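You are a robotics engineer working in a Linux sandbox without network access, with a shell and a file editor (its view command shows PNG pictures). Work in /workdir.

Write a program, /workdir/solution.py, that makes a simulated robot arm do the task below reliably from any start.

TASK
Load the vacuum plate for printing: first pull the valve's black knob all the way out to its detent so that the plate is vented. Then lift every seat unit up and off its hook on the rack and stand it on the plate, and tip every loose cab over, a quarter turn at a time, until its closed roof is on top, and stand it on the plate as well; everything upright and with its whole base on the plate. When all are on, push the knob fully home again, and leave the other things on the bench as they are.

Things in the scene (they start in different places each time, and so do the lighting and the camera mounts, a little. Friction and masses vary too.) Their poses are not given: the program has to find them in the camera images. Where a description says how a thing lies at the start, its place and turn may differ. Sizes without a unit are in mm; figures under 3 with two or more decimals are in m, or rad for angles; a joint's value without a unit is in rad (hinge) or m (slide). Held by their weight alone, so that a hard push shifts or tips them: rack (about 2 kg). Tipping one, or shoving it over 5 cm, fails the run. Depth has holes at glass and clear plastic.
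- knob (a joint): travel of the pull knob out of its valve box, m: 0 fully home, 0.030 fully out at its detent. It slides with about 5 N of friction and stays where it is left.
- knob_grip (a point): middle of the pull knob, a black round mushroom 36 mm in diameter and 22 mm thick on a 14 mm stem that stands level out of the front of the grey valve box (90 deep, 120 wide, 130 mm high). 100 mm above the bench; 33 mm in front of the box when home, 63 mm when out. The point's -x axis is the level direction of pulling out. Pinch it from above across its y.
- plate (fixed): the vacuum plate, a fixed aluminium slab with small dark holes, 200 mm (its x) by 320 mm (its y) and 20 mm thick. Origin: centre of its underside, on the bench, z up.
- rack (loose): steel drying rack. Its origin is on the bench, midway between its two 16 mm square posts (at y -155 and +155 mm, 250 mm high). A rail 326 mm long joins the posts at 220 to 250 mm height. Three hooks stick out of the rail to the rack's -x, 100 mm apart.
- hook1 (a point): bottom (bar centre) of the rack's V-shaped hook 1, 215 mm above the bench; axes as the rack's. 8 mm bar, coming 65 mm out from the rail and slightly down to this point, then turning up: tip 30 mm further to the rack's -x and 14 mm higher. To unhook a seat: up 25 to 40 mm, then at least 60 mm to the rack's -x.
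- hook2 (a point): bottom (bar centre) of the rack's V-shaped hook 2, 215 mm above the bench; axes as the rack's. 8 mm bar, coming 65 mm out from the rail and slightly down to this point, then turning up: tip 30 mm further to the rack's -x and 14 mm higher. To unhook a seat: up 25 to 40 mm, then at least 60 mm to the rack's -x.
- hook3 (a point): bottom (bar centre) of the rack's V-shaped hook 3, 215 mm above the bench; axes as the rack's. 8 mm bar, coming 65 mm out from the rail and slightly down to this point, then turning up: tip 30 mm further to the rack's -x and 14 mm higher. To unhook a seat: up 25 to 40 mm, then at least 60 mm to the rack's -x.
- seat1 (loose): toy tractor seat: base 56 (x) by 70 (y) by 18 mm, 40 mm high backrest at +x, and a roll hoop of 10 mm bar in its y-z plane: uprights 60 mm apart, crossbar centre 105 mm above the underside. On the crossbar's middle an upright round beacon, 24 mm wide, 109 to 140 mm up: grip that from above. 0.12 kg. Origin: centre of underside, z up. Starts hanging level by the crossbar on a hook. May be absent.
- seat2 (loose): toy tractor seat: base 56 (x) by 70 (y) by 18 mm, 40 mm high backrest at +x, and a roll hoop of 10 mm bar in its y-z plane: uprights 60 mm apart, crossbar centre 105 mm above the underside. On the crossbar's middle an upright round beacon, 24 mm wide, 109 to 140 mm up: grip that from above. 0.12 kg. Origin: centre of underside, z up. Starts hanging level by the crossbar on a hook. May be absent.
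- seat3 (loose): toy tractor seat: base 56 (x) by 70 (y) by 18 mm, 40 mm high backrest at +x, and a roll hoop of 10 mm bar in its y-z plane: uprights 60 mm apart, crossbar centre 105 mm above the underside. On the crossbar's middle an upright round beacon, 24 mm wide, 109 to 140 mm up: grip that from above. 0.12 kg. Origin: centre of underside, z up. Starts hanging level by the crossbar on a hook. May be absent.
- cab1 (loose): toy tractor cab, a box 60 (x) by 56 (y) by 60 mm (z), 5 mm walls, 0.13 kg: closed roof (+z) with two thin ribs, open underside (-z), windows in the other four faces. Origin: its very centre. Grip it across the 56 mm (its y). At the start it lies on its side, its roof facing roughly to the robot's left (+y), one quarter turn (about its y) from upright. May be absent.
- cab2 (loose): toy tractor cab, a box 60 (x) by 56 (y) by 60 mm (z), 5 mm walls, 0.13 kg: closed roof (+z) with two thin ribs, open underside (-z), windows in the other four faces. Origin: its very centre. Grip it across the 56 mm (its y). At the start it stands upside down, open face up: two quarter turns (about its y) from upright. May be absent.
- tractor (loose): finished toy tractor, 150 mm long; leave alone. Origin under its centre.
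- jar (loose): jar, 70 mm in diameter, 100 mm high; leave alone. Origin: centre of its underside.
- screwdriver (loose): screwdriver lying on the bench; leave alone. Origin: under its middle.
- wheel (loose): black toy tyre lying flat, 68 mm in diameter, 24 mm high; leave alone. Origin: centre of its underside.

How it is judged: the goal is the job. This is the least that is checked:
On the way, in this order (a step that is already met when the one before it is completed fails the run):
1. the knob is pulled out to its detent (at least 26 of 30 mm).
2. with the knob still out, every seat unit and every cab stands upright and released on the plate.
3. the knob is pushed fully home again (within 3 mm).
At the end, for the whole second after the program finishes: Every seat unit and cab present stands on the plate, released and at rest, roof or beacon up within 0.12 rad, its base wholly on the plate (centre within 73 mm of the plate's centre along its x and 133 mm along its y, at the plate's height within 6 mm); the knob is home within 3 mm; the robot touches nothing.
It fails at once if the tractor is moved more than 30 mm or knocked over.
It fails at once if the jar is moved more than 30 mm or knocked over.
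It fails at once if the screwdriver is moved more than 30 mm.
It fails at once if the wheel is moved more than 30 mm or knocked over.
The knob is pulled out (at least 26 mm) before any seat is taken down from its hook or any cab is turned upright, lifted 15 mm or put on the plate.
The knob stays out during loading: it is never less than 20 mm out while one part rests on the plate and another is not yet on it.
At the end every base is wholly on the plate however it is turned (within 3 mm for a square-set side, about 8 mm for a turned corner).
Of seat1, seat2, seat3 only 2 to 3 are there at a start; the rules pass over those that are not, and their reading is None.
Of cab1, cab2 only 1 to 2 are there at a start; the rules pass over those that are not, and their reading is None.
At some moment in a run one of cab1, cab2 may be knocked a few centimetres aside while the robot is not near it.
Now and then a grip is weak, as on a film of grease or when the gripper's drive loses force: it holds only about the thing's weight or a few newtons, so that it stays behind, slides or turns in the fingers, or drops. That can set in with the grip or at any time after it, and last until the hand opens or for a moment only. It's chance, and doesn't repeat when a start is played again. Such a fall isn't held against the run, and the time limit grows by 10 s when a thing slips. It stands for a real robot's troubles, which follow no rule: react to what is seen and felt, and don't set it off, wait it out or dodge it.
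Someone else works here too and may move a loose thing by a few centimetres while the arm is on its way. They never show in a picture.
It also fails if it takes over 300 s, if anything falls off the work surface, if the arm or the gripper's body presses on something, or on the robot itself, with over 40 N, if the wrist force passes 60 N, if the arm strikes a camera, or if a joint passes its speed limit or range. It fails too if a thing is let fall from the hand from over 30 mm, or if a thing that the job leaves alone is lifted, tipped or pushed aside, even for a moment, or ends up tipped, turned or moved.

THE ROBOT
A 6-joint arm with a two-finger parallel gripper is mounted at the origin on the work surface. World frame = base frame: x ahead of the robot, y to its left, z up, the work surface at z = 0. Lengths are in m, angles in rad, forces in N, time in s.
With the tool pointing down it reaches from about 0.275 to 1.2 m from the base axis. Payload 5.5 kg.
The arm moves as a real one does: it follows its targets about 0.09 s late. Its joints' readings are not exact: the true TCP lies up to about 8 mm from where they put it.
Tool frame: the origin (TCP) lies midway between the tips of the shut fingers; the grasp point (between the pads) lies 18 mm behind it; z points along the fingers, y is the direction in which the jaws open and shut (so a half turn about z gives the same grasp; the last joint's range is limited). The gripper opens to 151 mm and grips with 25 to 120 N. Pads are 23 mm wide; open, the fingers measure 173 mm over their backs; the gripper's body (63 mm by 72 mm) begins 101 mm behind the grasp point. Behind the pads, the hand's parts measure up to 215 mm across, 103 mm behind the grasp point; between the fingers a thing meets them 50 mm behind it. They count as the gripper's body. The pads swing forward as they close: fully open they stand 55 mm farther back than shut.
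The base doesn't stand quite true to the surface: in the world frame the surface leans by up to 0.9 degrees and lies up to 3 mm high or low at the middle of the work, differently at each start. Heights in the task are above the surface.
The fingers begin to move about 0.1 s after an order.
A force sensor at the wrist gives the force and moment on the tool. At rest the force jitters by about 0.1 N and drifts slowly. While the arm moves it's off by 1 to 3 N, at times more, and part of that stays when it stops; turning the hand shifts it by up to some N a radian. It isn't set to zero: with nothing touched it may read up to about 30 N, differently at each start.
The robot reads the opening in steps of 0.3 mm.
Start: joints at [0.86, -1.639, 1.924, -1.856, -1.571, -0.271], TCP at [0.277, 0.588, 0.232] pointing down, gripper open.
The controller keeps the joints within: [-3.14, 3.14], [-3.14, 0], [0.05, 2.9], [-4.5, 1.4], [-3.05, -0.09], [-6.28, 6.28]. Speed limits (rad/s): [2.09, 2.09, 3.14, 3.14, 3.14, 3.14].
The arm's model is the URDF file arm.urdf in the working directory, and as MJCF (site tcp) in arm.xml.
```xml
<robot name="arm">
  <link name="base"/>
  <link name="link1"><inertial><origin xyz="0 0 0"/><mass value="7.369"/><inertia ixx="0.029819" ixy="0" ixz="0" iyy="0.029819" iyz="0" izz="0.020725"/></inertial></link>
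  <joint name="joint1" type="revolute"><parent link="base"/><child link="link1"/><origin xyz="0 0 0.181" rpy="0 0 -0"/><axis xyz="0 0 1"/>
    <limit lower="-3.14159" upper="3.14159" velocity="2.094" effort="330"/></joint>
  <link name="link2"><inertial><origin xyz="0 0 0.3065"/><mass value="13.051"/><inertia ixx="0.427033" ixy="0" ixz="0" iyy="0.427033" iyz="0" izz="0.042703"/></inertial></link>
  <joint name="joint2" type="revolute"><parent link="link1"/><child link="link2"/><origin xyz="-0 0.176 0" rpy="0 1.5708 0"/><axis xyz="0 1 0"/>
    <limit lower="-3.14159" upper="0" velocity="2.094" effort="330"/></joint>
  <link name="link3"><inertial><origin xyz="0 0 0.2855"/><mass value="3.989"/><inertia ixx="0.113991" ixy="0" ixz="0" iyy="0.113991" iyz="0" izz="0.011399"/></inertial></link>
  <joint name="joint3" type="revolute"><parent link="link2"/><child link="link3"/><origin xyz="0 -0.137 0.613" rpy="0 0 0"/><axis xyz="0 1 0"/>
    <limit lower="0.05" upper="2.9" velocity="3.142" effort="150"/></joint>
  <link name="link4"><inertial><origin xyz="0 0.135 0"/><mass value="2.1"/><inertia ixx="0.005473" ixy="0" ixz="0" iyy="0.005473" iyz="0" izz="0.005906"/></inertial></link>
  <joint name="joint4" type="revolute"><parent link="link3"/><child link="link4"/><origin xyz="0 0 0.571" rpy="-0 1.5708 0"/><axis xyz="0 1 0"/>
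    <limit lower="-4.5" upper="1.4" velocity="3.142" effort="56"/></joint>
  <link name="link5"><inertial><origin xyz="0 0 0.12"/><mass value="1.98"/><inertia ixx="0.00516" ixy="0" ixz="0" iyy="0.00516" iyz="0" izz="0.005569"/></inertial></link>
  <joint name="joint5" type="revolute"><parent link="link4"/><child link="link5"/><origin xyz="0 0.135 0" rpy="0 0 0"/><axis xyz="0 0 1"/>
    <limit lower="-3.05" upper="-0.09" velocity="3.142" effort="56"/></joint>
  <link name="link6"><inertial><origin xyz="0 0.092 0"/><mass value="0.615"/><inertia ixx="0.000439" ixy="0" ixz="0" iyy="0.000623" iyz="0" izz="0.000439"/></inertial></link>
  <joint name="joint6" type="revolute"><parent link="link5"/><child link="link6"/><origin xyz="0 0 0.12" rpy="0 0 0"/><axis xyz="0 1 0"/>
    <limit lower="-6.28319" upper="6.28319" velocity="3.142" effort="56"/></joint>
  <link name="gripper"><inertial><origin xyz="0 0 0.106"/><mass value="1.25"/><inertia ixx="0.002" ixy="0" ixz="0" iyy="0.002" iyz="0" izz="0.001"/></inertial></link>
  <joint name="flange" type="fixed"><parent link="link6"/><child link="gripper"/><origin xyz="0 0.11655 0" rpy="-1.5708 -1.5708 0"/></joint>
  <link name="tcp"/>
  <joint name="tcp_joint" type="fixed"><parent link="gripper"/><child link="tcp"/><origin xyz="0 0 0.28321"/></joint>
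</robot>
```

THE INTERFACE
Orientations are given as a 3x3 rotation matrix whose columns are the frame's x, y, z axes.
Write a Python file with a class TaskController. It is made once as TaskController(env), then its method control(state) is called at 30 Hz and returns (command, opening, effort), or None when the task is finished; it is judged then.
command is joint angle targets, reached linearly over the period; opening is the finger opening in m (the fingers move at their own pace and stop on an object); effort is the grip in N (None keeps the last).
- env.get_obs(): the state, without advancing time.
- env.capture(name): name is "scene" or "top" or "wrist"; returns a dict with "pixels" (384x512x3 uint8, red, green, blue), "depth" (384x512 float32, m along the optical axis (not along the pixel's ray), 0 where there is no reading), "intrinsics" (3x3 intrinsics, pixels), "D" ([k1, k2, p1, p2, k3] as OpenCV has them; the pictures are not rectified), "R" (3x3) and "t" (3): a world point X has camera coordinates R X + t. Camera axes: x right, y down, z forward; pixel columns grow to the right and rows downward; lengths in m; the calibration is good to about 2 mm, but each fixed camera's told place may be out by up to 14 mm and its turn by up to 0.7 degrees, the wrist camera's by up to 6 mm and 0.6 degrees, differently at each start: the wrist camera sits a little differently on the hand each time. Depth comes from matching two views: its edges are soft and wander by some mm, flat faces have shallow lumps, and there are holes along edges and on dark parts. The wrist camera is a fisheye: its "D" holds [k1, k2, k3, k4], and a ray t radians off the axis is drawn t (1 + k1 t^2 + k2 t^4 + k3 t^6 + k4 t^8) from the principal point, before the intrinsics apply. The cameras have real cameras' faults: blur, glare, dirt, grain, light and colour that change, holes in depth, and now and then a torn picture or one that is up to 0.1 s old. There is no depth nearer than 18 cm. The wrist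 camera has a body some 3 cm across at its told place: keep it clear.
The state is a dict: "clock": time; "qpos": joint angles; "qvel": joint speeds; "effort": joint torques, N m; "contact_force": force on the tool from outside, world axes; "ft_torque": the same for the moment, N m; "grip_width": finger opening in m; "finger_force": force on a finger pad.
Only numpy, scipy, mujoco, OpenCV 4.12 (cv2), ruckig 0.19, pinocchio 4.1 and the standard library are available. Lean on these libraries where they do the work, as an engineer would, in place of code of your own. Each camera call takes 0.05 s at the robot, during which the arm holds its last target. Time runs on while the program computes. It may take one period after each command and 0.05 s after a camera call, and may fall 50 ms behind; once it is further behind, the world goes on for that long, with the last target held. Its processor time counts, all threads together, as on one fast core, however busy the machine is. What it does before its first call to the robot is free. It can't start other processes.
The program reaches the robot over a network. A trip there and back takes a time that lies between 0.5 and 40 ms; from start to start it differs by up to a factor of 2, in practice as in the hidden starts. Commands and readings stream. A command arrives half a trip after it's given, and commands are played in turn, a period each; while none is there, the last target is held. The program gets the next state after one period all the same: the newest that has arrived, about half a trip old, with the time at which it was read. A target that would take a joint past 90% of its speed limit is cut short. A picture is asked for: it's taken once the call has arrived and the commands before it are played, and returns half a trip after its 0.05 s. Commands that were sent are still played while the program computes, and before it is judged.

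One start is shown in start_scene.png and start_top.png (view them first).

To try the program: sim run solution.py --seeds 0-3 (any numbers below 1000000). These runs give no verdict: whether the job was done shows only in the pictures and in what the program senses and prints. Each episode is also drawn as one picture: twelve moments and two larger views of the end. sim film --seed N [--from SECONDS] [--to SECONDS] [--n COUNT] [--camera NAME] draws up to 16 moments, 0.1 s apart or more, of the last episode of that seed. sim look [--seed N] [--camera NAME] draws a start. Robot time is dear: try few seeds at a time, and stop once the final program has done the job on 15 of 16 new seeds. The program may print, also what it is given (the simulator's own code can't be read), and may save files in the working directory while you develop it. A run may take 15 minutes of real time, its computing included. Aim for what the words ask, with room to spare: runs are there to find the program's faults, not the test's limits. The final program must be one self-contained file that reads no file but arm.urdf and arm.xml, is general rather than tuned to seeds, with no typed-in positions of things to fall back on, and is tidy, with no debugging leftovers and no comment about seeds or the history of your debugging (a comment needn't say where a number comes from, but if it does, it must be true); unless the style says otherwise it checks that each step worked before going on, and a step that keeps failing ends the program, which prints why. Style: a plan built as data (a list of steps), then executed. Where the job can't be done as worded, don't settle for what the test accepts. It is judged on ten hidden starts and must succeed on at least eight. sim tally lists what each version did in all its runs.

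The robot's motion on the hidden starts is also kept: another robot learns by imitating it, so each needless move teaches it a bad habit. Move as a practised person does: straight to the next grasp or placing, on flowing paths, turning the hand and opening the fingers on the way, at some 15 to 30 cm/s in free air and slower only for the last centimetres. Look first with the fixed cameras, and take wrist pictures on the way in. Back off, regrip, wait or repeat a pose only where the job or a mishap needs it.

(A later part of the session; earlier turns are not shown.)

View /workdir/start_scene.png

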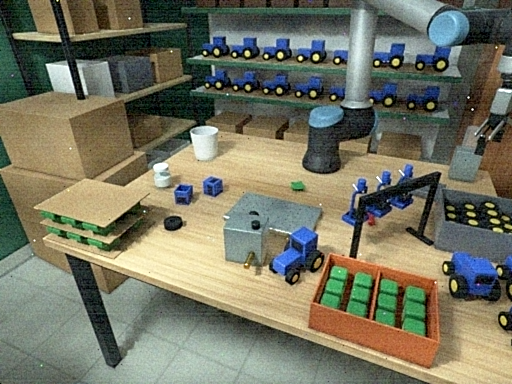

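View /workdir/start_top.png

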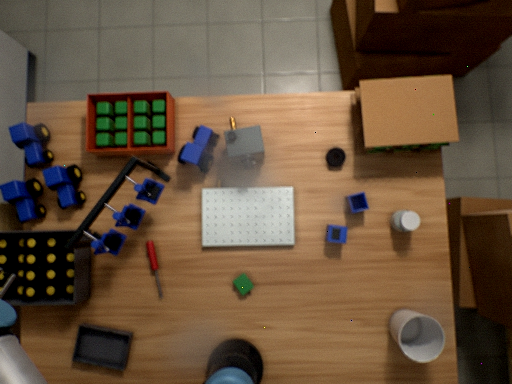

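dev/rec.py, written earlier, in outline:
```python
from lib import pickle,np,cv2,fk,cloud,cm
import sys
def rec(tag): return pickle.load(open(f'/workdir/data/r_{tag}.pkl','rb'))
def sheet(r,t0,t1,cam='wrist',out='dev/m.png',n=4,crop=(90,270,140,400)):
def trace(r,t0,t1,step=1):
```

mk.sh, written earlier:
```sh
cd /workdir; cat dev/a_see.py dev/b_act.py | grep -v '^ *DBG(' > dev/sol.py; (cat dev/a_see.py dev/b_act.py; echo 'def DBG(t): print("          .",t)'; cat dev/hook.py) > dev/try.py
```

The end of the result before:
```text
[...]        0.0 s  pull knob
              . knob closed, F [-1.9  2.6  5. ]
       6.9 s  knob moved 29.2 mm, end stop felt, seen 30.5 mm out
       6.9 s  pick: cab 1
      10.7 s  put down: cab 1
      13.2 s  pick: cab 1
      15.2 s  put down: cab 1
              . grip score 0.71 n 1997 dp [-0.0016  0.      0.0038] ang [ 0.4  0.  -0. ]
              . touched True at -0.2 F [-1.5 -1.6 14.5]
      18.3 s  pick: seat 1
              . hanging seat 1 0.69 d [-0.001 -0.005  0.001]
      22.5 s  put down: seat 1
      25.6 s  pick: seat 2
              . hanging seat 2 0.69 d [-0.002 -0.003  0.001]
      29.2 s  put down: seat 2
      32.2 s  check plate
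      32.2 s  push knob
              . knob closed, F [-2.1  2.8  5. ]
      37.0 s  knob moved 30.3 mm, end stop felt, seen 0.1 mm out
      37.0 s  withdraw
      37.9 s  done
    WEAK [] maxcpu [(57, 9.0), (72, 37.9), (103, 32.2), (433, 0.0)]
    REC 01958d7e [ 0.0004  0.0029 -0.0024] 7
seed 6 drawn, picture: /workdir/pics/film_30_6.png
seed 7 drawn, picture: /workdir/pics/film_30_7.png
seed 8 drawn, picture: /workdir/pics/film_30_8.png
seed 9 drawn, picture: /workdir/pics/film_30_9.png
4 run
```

```bash
cd /workdir; ls . dev; sh dev/mk.sh; cp dev/sol.py solution.py; OMP_NUM_THREADS=1 python3 dev/t3.py | grep -B6 -E "MISHAP|NO GR" | cut -c1-170; python3 -c "
import sys;sys.path.insert(0,'dev')
from rec import *
r=rec('001544ff');plot(r)"; sed -n '/^class TaskController/,$p' dev/b_act.py
```

View /workdir/dev/m2.png

View /workdir/pics/film_30_8.png

```text
.:
arm.urdf
arm.xml
data
dev
pics
start_scene.png
start_top.png

dev:
a_see.py
b_act.py
ed.py
f0.png
f1.png
f2.png
f3.png
fly.py
grab.py
hook.py
lib.py
m.png
m2.png
mk.sh
out.txt
probe.py
rec.py
sol.py
t1.py
t2.py
t3.py
t4.py
t5.py
t6.py
try.py
v1.py
v2.py
v3.py
v4.py
v5.py
v6.py
v7.py
    seat 1 ms 3 10 7 16 [-110.    0.] 0.024 0.048 T 2.8 z 0.34 -> [-0.045 -0.007  0.02 ] [-90.   0.] T 1.9 z 0.29 True
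    seat 2 ms 3 6 7 14 [-113.    0.] 0.024 0.048 T 2.5 z 0.34 -> [ 0.045 -0.008  0.02 ] [-90.   0.] T 2.1 z 0.29 True
    seat 3 ms 3 6 9 17 [-115.    0.] 0.024 0.048 T 2.6 z 0.34 -> [ 0.    -0.095  0.02 ] [-180.    0.] T 2.4 z 0.29 True
11 0.35 0.01 0.02 T 4.6 zmax 0.29 knob on plate [ 0.164 -0.257] 14202 [('pick', 'cab 2'), ('pick', 'cab 1'), ('pick', 'cab 1'), ('pick', 'seat 2'), ('pick', 'seat 3'), ('
    cab 2 ms 9 9 10 24 [-79. -45.] 0.056 0.07 T 2.1 z 0.12 -> [-0.045 -0.025  0.02 ] [-90.  45.] T 2.4 z 0.11 True
    cab 1 ms 30 10 38 10 [-244.  -45.] 0.056 0.08 T 3.9 z 0.12 -> [-0.065 -0.433  0.   ] [-267.   45.] T 2.0 z 0.09 False
   MISHAP there is no room to set it down
class TaskController:
    def __init__(self, env):
        self.robot = Robot(env)
        self.scene = self.program = None
        self.leave = [0.05 * UP]      # shifts by which the hand has to leave its present place
        self.held = self.grip = self.grasp = None
        self.knob_state = "home"

    def control(self, state):
        if self.program is None:
            self.robot.start(state)
            self.program = self.execute()
        self.robot.state = state
        return next(self.program, None)

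    def say(self, text):
        print(f"{self.robot.state['clock']:6.1f} s  {text}")

    def build_plan(self):
        """The steps that lead from the present state of things to the finished job."""
        scene = self.scene
        if scene is None:
            return [Step("survey")]
        todo = sorted((part for part in scene.parts if part is self.held or not scene.loaded(part)), key=self.rank)
        plan = [Step("pull_knob")] if todo and self.knob_state != "out" else []
        for part in todo:
            if part.lost:
                return plan + [Step("find", part)]
            for turns in range(max(part.turns, 1) - 1, -1, -1):
                if part is not self.held or plan:
                    plan.append(Step("pick", part))
                plan.append(Step("put_down", part, turns))
        if todo or self.knob_state != "home":
            plan += [Step("check_plate"), Step("push_knob")]
        return plan + [Step("withdraw")]

    def rank(self, part):
        """Cabs go before seats, whose hoops would be in the way of the tilted hand."""
        if part is self.held or part.lost:
            return (0, part.lost, 0, 0)
        blocked = not part.hanging and choose_grasp(self.scene, part, self.robot.pose) is None
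        start = self.scene.plate.p if part.hanging else self.scene.knob
        return (1 + blocked, part.hanging, part.shape is SEAT, length(part.middle - start))

    def execute(self):
        setbacks = Counter()
        plan = deque(self.build_plan())
        while plan:
            step = plan.popleft()
            title = step.action.replace("_", " ") + (f": {step.part.name}" if step.part else "")
            self.say(title)
            try:
                yield from getattr(self, step.action)(*filter(None, [step.part]))
                if step.turns is not None and step.turns != step.part.turns:
                    raise Mishap(f"it now needs {step.part.turns} more quarter turns, not {step.turns}")
            except Mishap as mishap:
                self.say(f"{title}: {mishap}")
                yield from self.robot.halt()
                setbacks[title] += 1
                if setbacks[title] >= MAX_SETBACKS or self.robot.state["clock"] > TIME_LIMIT:
                    self.say(f"giving up: '{title}' has failed {setbacks[title]} times, last because {mishap}")
                    return
                if self.held is not None and self.robot.slipped:
                    self.held.lost, self.held = True, None
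                    self.robot.held_width, self.leave = None, [0.02 * UP]
                plan.clear()
            if not plan and (step.action != "withdraw" or not self.finished):
                plan.extend(self.build_plan())
        self.say("done")

    @property
    def finished(self):
        return self.knob_state == "home" and all(self.scene.loaded(part) for part in self.scene.parts)

    # ---- moving about

    def head_for(self, goal, enter, opening):
        """Start along a clear path that comes in to the goal from `enter` away."""
        robot = self.robot
        spheres = hand_spheres(min(max(opening, robot.state["grip_width"]), 0.1))
        if self.held is not None:
            load = self.grip.out(self.held.shape.outline)
            spheres = np.vstack([spheres, np.column_stack([load, np.zeros(len(load))])])
        poses = route(robot.pose, self.leave, enter, goal, self.scene.surroundings(but=self.held), spheres)
        robot.follow(poses, slow_start=0.4 * length(self.leave[0]), slow_end=length(enter))
        self.leave = [0.02 * UP]

    def come_in(self, goal, enter, speed, **pace):
        """Bend the rest of the approach to a corrected goal; `speed` is the hand's present one."""
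        start = self.robot.pose
        line = enter / length(enter)
        height = (start[:3] - goal[:3]) @ line
        aside = length(start[:3] - goal[:3] - height * line) + 0.05 * np.abs(goal - start)[3:].max()
        if aside < 0.012:
            via, straight = [start[:3] - 0.15 * height * line, goal[:3] + 0.6 * height * line], 0.5 * height
        else:
            via, straight = [goal[:3] + max(height, 0.85 * length(enter)) * line], 0.6 * length(enter)
        poses = lay_path(start, goal, via, 0.0, straight)
        self.robot.follow(poses, speed=NEAR, moving=speed * (aside < 0.012), **pace)

    def sight(self, measure, near):
        """Take wrist pictures, without stopping, until `measure` makes something of one.

        An old picture shows the bench too low while the hand descends, so a picture
        in which the bench is lower than expected is weighed against a second.
        """
        robot = self.robot
        for _ in range(3):
            view = robot.look("wrist")
            yield from robot.tick()
            DBG(f"bench change {1000 * robot.bench_change(view, near):.1f}")
            if robot.bench_change(view, near) < -0.004:
                view = max(view, robot.look("wrist"), key=lambda candidate: candidate.bench_at(near))
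                DBG(f"bench change {1000 * robot.bench_change(view, near):.1f}")
                yield from robot.tick()
            result = measure(view)
            yield from robot.tick()
            if result is not None:
                return view, result, 0.0 if robot.track is None else robot.track.speed
            yield from robot.halt()
        return view, None, 0.0

    # ---- the steps

    def survey(self):
        """Find everything with the fixed cameras."""
        robot = self.robot
        robot.look("wrist")
        top = robot.look("top", 3)
        scene = Scene(top)
        side = robot.look("scene")
        valve = find_valve(side)
        if valve is not None and length(valve.p - scene.valve.p) < 0.06:
            robot.camera_shifts["scene"] = scene.valve.p - valve.p
        robot.bench[:2] = (top.bench[:2] + side.bench[:2]) / 2
        robot.bench[2] = -robot.bench[:2] @ scene.plate.p[:2]
        robot.pose = robot.measured_pose()
        self.scene = scene
        self.say("found " + ", ".join(f"{part.name} ({part.turns} turns)" for part in scene.parts))
        yield from ()

    def knob_grasp(self):
        yaw = nearest_yaw(heading(self.scene.valve.R[:, 0]), 0.0)
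        return np.append(self.scene.knob - UP * pad_swing(KNOB_WIDTH), [yaw, 0.0])

    def measure_valve(self, view):
        """(box, knob in the box's frame or None) as this wrist view has them, or None."""
        cloud = view.around(self.scene.valve.p, 0.125)
        top = cloud[(np.abs(cloud[:, 2] - VALVE_TOP - 0.004) < 0.011) & (cloud[:, 3] < 2 * BLUE)]
        valve = find_slab(top, VALVE_SIZE, cell=0.003)
        if valve is None:
            return None
        if valve.R[:, 0] @ self.scene.valve.R[:, 0] < 0:
            valve = valve.turned(rot_z(np.pi), valve.p)
        gap = VALVE.distance(valve.into(cloud[:, :3]))
        rim = np.abs(valve.into(cloud[:, :3])[:, :2]) > VALVE_SIZE / 2 - 0.004
        valve = settle(view, cloud[(np.abs(gap) < 0.005) & rim.any(axis=1) & (cloud[:, 2] > 0.02)], VALVE, valve, LEVEL)
        return valve, find_knob(view, valve)

    def take_knob(self):
        """Pinch the knob from above. The box is the landmark that ties the arm to the top camera."""
        robot, scene = self.robot, self.scene
        enter, opening = 0.1 * UP, KNOB_WIDTH + 0.034
        self.head_for(self.knob_grasp(), enter, opening)
        robot.opening = opening
        yield from robot.run(until=length(enter))
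        view, seen, speed = yield from self.sight(self.measure_valve, scene.knob)
        if seen is None:
            raise Mishap("the wrist camera does not see the valve box")
        valve, knob = seen
        robot.register(view, valve.p, valve.p - scene.valve.p)
        scene.valve = Frame(valve.R, scene.valve.p)
        if knob is not None and self.knob_state == "unknown":
            scene.knob_travel = float(np.clip(KNOB_HOME[0] - knob[0], 0, KNOB_TRAVEL))
        aside = 0.0 if knob is None else knob[1]
        self.come_in(shifted(self.knob_grasp(), aside * valve.R[:, 1]), enter, speed)
        yield from robot.run(until=0.04)
        robot.opening = KNOB_WIDTH + 0.014
        self.leave = [0.06 * UP]
        yield from robot.run()

    def slide_knob(self, target):
        """Grip the knob, slide it until its end stop is felt, let go and see where it is."""
        robot, scene = self.robot, self.scene
        axis = scene.valve.R[:, 0] * (-1 if target else 1)
        sideways = np.eye(3) - np.outer(axis, axis)
        to_go = abs(target - scene.knob_travel)
        self.knob_state = "unknown"
        try:
            yield from robot.close(KNOB_WIDTH, sideways)
            DBG(f'knob closed, F {robot.force.round(1)}')
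            start, speed, stopped = robot.measured_pose()[:3], 0.0, False
            while not stopped and not robot.slipped:
                left = to_go - (robot.pose[:3] - start) @ axis
                if left < -0.007:
                    break
                speed = min(speed + 0.3 * PERIOD, 0.06, np.sqrt(0.009 ** 2 + 0.4 * max(left - 0.001, 0)))
                robot.pose = shifted(robot.pose, speed * PERIOD * axis)
                robot.give_way(sideways)
                yield from robot.tick(settle=0.0)
                stopped = -robot.force @ axis > (13 if left < 0.003 else 30)
            robot.pose = robot.measured_pose()
            moved = (robot.pose[:3] - start) @ axis
            scene.knob_travel = float(np.clip(scene.knob_travel + (moved if target else -moved), 0, KNOB_TRAVEL))
        finally:
            robot.opening, robot.held_width = KNOB_WIDTH + 0.034, None
        yield from robot.release(KNOB_WIDTH + 0.034)
        knob = find_knob(robot.look("wrist"), scene.valve)
        travel = None if knob is None else KNOB_HOME[0] - knob[0]
        self.say(f"knob moved {moved * 1000:.1f} mm" + (", end stop felt" if stopped else "")
                 + ("" if travel is None else f", seen {travel * 1000:.1f} mm out"))
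        if not stopped or moved < to_go - 0.003 or (travel is not None and abs(travel - target) > 0.004):
            raise Mishap("the knob is not at its end stop")
        scene.knob_travel, self.knob_state = target, "out" if target else "home"

    def pull_knob(self):
        yield from self.take_knob()
        yield from self.slide_knob(KNOB_TRAVEL)

    def push_knob(self):
        yield from self.take_knob()
        self.inspect_plate(["top", "scene"])
        yield from self.slide_knob(0.0)

    def measure_part(self, view, part):
        if part.hanging:
            return self.scene.locate_hanging(view, part)
        return self.scene.locate(view, part, 0.12 if part.shape is CAB else 0.16)

    def pick(self, part):
        """Take hold of the part, after a wrist picture on the way in."""
        robot, scene = self.robot, self.scene
        grasp = self.grasp_for(part)
        enter = -hand_frame(grasp.pose).R[:, 2] * grasp.standoff
        between_fingers = length(grasp.pose[:3] - robot.pose[:3]) < 0.02 and abs(grasp.pose[3] - robot.pose[3]) < 0.12
        if between_fingers:
            robot.follow(lay_path(robot.pose, grasp.pose))
            yield from robot.run()
        else:
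            self.head_for(grasp.pose, enter, grasp.opening)
            yield from robot.run(until=robot.track.distance_left - 0.03)
            robot.opening = grasp.opening
            yield from robot.run(until=grasp.standoff)
            view, frame, speed = yield from self.sight(lambda view: self.measure_part(view, part), part.middle)
            if frame is None:
                part.lost = True
                raise Mishap("it is no longer there")
            part.frame = frame
            if scene.loaded(part):
                raise Mishap("it stands on the plate after all")
            scene.note_strangers(view, part.middle)
            yield from robot.tick()
            planned, grasp = grasp, self.grasp_for(part, grasp.pose)
            if np.abs(grasp.pose - planned.pose)[3:].max() > 0.6:
                yield from robot.halt()
            robot.register(view, part.middle)
            enter = -hand_frame(grasp.pose).R[:, 2] * grasp.standoff
            robot.opening = grasp.opening
            if np.abs(grasp.pose - planned.pose)[3:].max() > 0.6:
                self.leave = [0.01 * UP]
                self.head_for(grasp.pose, enter, grasp.opening)
            else:
                self.come_in(grasp.pose, enter, speed)
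            self.leave = [0.5 * enter]
            yield from robot.run()

        robot.opening = 0.0
        yield from robot.tick()
        disturbed = self.review_plate(["top"])
        try:
            yield from robot.close(grasp.width)
        except Mishap:
            yield from robot.release(grasp.opening)
            raise
        self.take_up(part, grasp)
        if disturbed:
            raise Mishap(f"{disturbed[0].name} is no longer in its place on the plate")

    def grasp_for(self, part, present=None):
        grasp = choose_grasp(self.scene, part, self.robot.pose if present is None else present)
        if grasp is None:
            raise Mishap("there is no room for the hand round it")
        return grasp

    def take_up(self, part, grasp):
        """Note the part as held: the pads have centred it and squared it to themselves."""
        hand = hand_frame(self.robot.pose)
        grip = hand.inverse() @ part.frame
        if part.shape is CAB:
            across = grip.R[:, np.abs(grip.R[1]).argmax()]
            squaring = Rotation.align_vectors([0, np.sign(across[1]), 0], across)[0].as_matrix()
            grip = Frame(squaring @ grip.R, grip.p * [1, 0, 1])
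        self.held, self.grip, self.grasp = part, grip, grasp
        self.leave = [0.04 * UP]
        if part.hanging:
            off_hook = -self.scene.rack.R[:, 0]
            self.leave = [0.037 * UP + distance * off_hook for distance in (0, 0.045, 0.08)]

    def measure_grip(self, view):
        """Where the held part sits in the hand, or None."""
        part = self.held
        frame = view.hand @ self.grip
        cloud = view.around(frame.out(part.shape.middle), 0.085)
        cloud = cloud[(cloud[:, 2] > frame.out(part.shape.outline)[:, 2].min() - 0.035)]
        cloud = self.scene.unexplained(thinned(cloud, 2000), part)
        cloud = cloud[np.abs(view.hand.into(cloud[:, :3])[:, 1]) < (0.032 if part.shape is CAB else 0.045)]
        if len(cloud) < 80:
            return None
        x, y, z = view.hand.R.T
        freedoms = np.array([[*x, 0, 0, 0], [*z, 0, 0, 0], [0, 0, 0, *y]])
        if part.shape is SEAT:
            freedoms = np.vstack([freedoms, [0, 0, 0, *frame.R[:, 2]], [*y, 0, 0, 0]])
        score, found = best_fit(view, cloud, part.shape, [frame], freedoms)
        if score < 0.7:
            other = best_fit(view, cloud, part.shape, list(slipped_frames(part.shape, frame, view.hand, cloud)), freedoms, 3)
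            if other[0] > score + 0.1:
                score, found = other
        DBG(f"grip score {score:.2f} n {len(cloud)} dp {np.round((view.hand.inverse() @ found).p - self.grip.p, 4)} ang {np.degrees(Rotation.from_matrix(found.R @ frame.R.T).as_rotvec()).round(1)}")
        return view.hand.inverse() @ found if score > 0.45 else None

    def place_for(self, part, present):
        part.frame = hand_frame(present) @ self.grip
        place = choose_place(self.scene, part, self.grip, self.grasp, present)
        if place is None:
            raise Mishap("there is no room to set it down")
        return place

    def put_down(self, part):
        """Carry the held part, turning it towards upright, and lower it until it is felt to rest."""
        robot, scene = self.robot, self.scene
        point, goal = self.place_for(part, robot.pose)
        enter = (0.05 if point[2] else 0.028) * UP
        try:
            self.head_for(goal, enter, self.grasp.width)
            yield from robot.run(until=length(enter))
            view, grip, speed = yield from self.sight(self.measure_grip, point)
            self.grip = self.grip if grip is None else grip
            part.frame = hand_frame(goal) @ self.grip
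            pitch, upright = setting_pitch(part, goal)
            if abs(pitch - goal[4]) > 0.3:
                raise Mishap("it has turned in the fingers")
            robot.register(view, point)
            goal = setting_pose(part, self.grip, point, goal[3], pitch)
            self.come_in(shifted(goal, -0.006 * UP), enter, speed, creep=0.009)
            yield from robot.run(until=0.03)
            touched = yield from robot.run(touch=True)
        finally:
            part.frame = hand_frame(robot.pose) @ self.grip
        DBG(f"touched {touched} at {(robot.pose[2] - goal[2]) * 1000:.1f} F {robot.force.round(1)}")
        if not touched:
            raise Mishap("it met no support")
        yield from robot.release(release_opening(self.grasp, upright))
        self.held, self.leave = None, [(0.07 if part.shape is CAB else 0.05) * UP]
        part.frame = rested(part.shape, part.frame, point[2])
        view = robot.look("wrist")
        frame = scene.confirm(view, part) or scene.locate(view, part, 0.1)
        if frame is None:
            part.lost = True
            raise Mishap("it is not where it was set down")
        part.frame = frame
        if upright and not scene.loaded(part):
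            raise Mishap("it does not stand on the plate")

    def review_plate(self, cameras):
        """Look again at the parts on the plate; return those that are no longer in order."""
        scene, robot = self.scene, self.robot
        placed = [part for part in scene.parts if part is not self.held and scene.loaded(part)]
        unseen = [part for part in placed if length(part.middle[:2] - robot.pose[:2]) > 0.05]
        for camera in cameras:
            if not unseen:
                break
            view = robot.look(camera)
            for part in list(unseen):
                unhidden, seen_through = view.sees(part.frame.out(CORES[part.shape]))
                DBG(f"review {camera} {part.name} {unhidden:.2f} {seen_through:.2f}")
                if unhidden > 0.85 or seen_through > 0.3:
                    unseen.remove(part)
                    if seen_through > 0.3 or scene.confirm(view, part) is None:
                        frame = scene.locate(view, part, 0.13, trust=0.15)
                        part.frame, part.lost = frame or part.frame, frame is None and seen_through > 0.3
        return [part for part in placed if not scene.loaded(part)]

    def inspect_plate(self, cameras):
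        disturbed = self.review_plate(cameras)
        if disturbed:
            raise Mishap(f"{disturbed[0].name} is no longer in its place on the plate")

    def check_plate(self):
        self.inspect_plate(["top", "scene"])
        yield from ()

    def find(self, part):
        """Look for a part that has fallen or gone; if it is hidden, move the arm out of the way."""
        robot, scene = self.robot, self.scene
        robot.opening = max(robot.opening, 0.07)
        scene.strangers = np.empty((0, 3))
        yield from robot.wait(0.6)
        for attempt in range(2):
            for camera in ("wrist", "top", "scene"):
                view = robot.look(camera)
                frame = self.find_on_hook(view, part) or scene.locate(view, part, 0.4)
                if frame is not None:
                    part.frame, part.lost = frame, False
                    self.say(f"{part.name} is at {np.round(frame.p, 3)}, {part.turns} turns from upright")
                    return
                yield from robot.tick()
            if attempt == 0:
                bearing = heading(part.middle) + 0.5 * np.sign(heading(scene.plate.p) - heading(part.middle))
                aside = np.append(rot_z(bearing) @ [0.45, 0, 0.3], [robot.pose[3], 0.0])
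                self.head_for(aside, 0.005 * UP, robot.opening)
                yield from robot.run()
        raise Mishap("no camera shows it")

    def find_on_hook(self, view, part):
        if part.shape is not SEAT:
            return None
        scene = self.scene
        taken = [seat.frame.p for seat in scene.parts if seat.hanging and not seat.lost]
        for beacon in find_beacons(view.around(scene.rack.p, 0.2)):
            if all(length(beacon[:2] - place[:2]) > 0.05 for place in taken):
                score, frame = recognise_hanging(view, beacon, heading(scene.rack.R[:, 0]))
                if score > 0.5:
                    return frame
        return None

    def withdraw(self):
        robot = self.robot
        robot.follow(lay_path(robot.pose, shifted(robot.pose, 0.09 * UP)), slow_start=0.02)
        yield from robot.run()
        self.inspect_plate(["top", "scene"])
```

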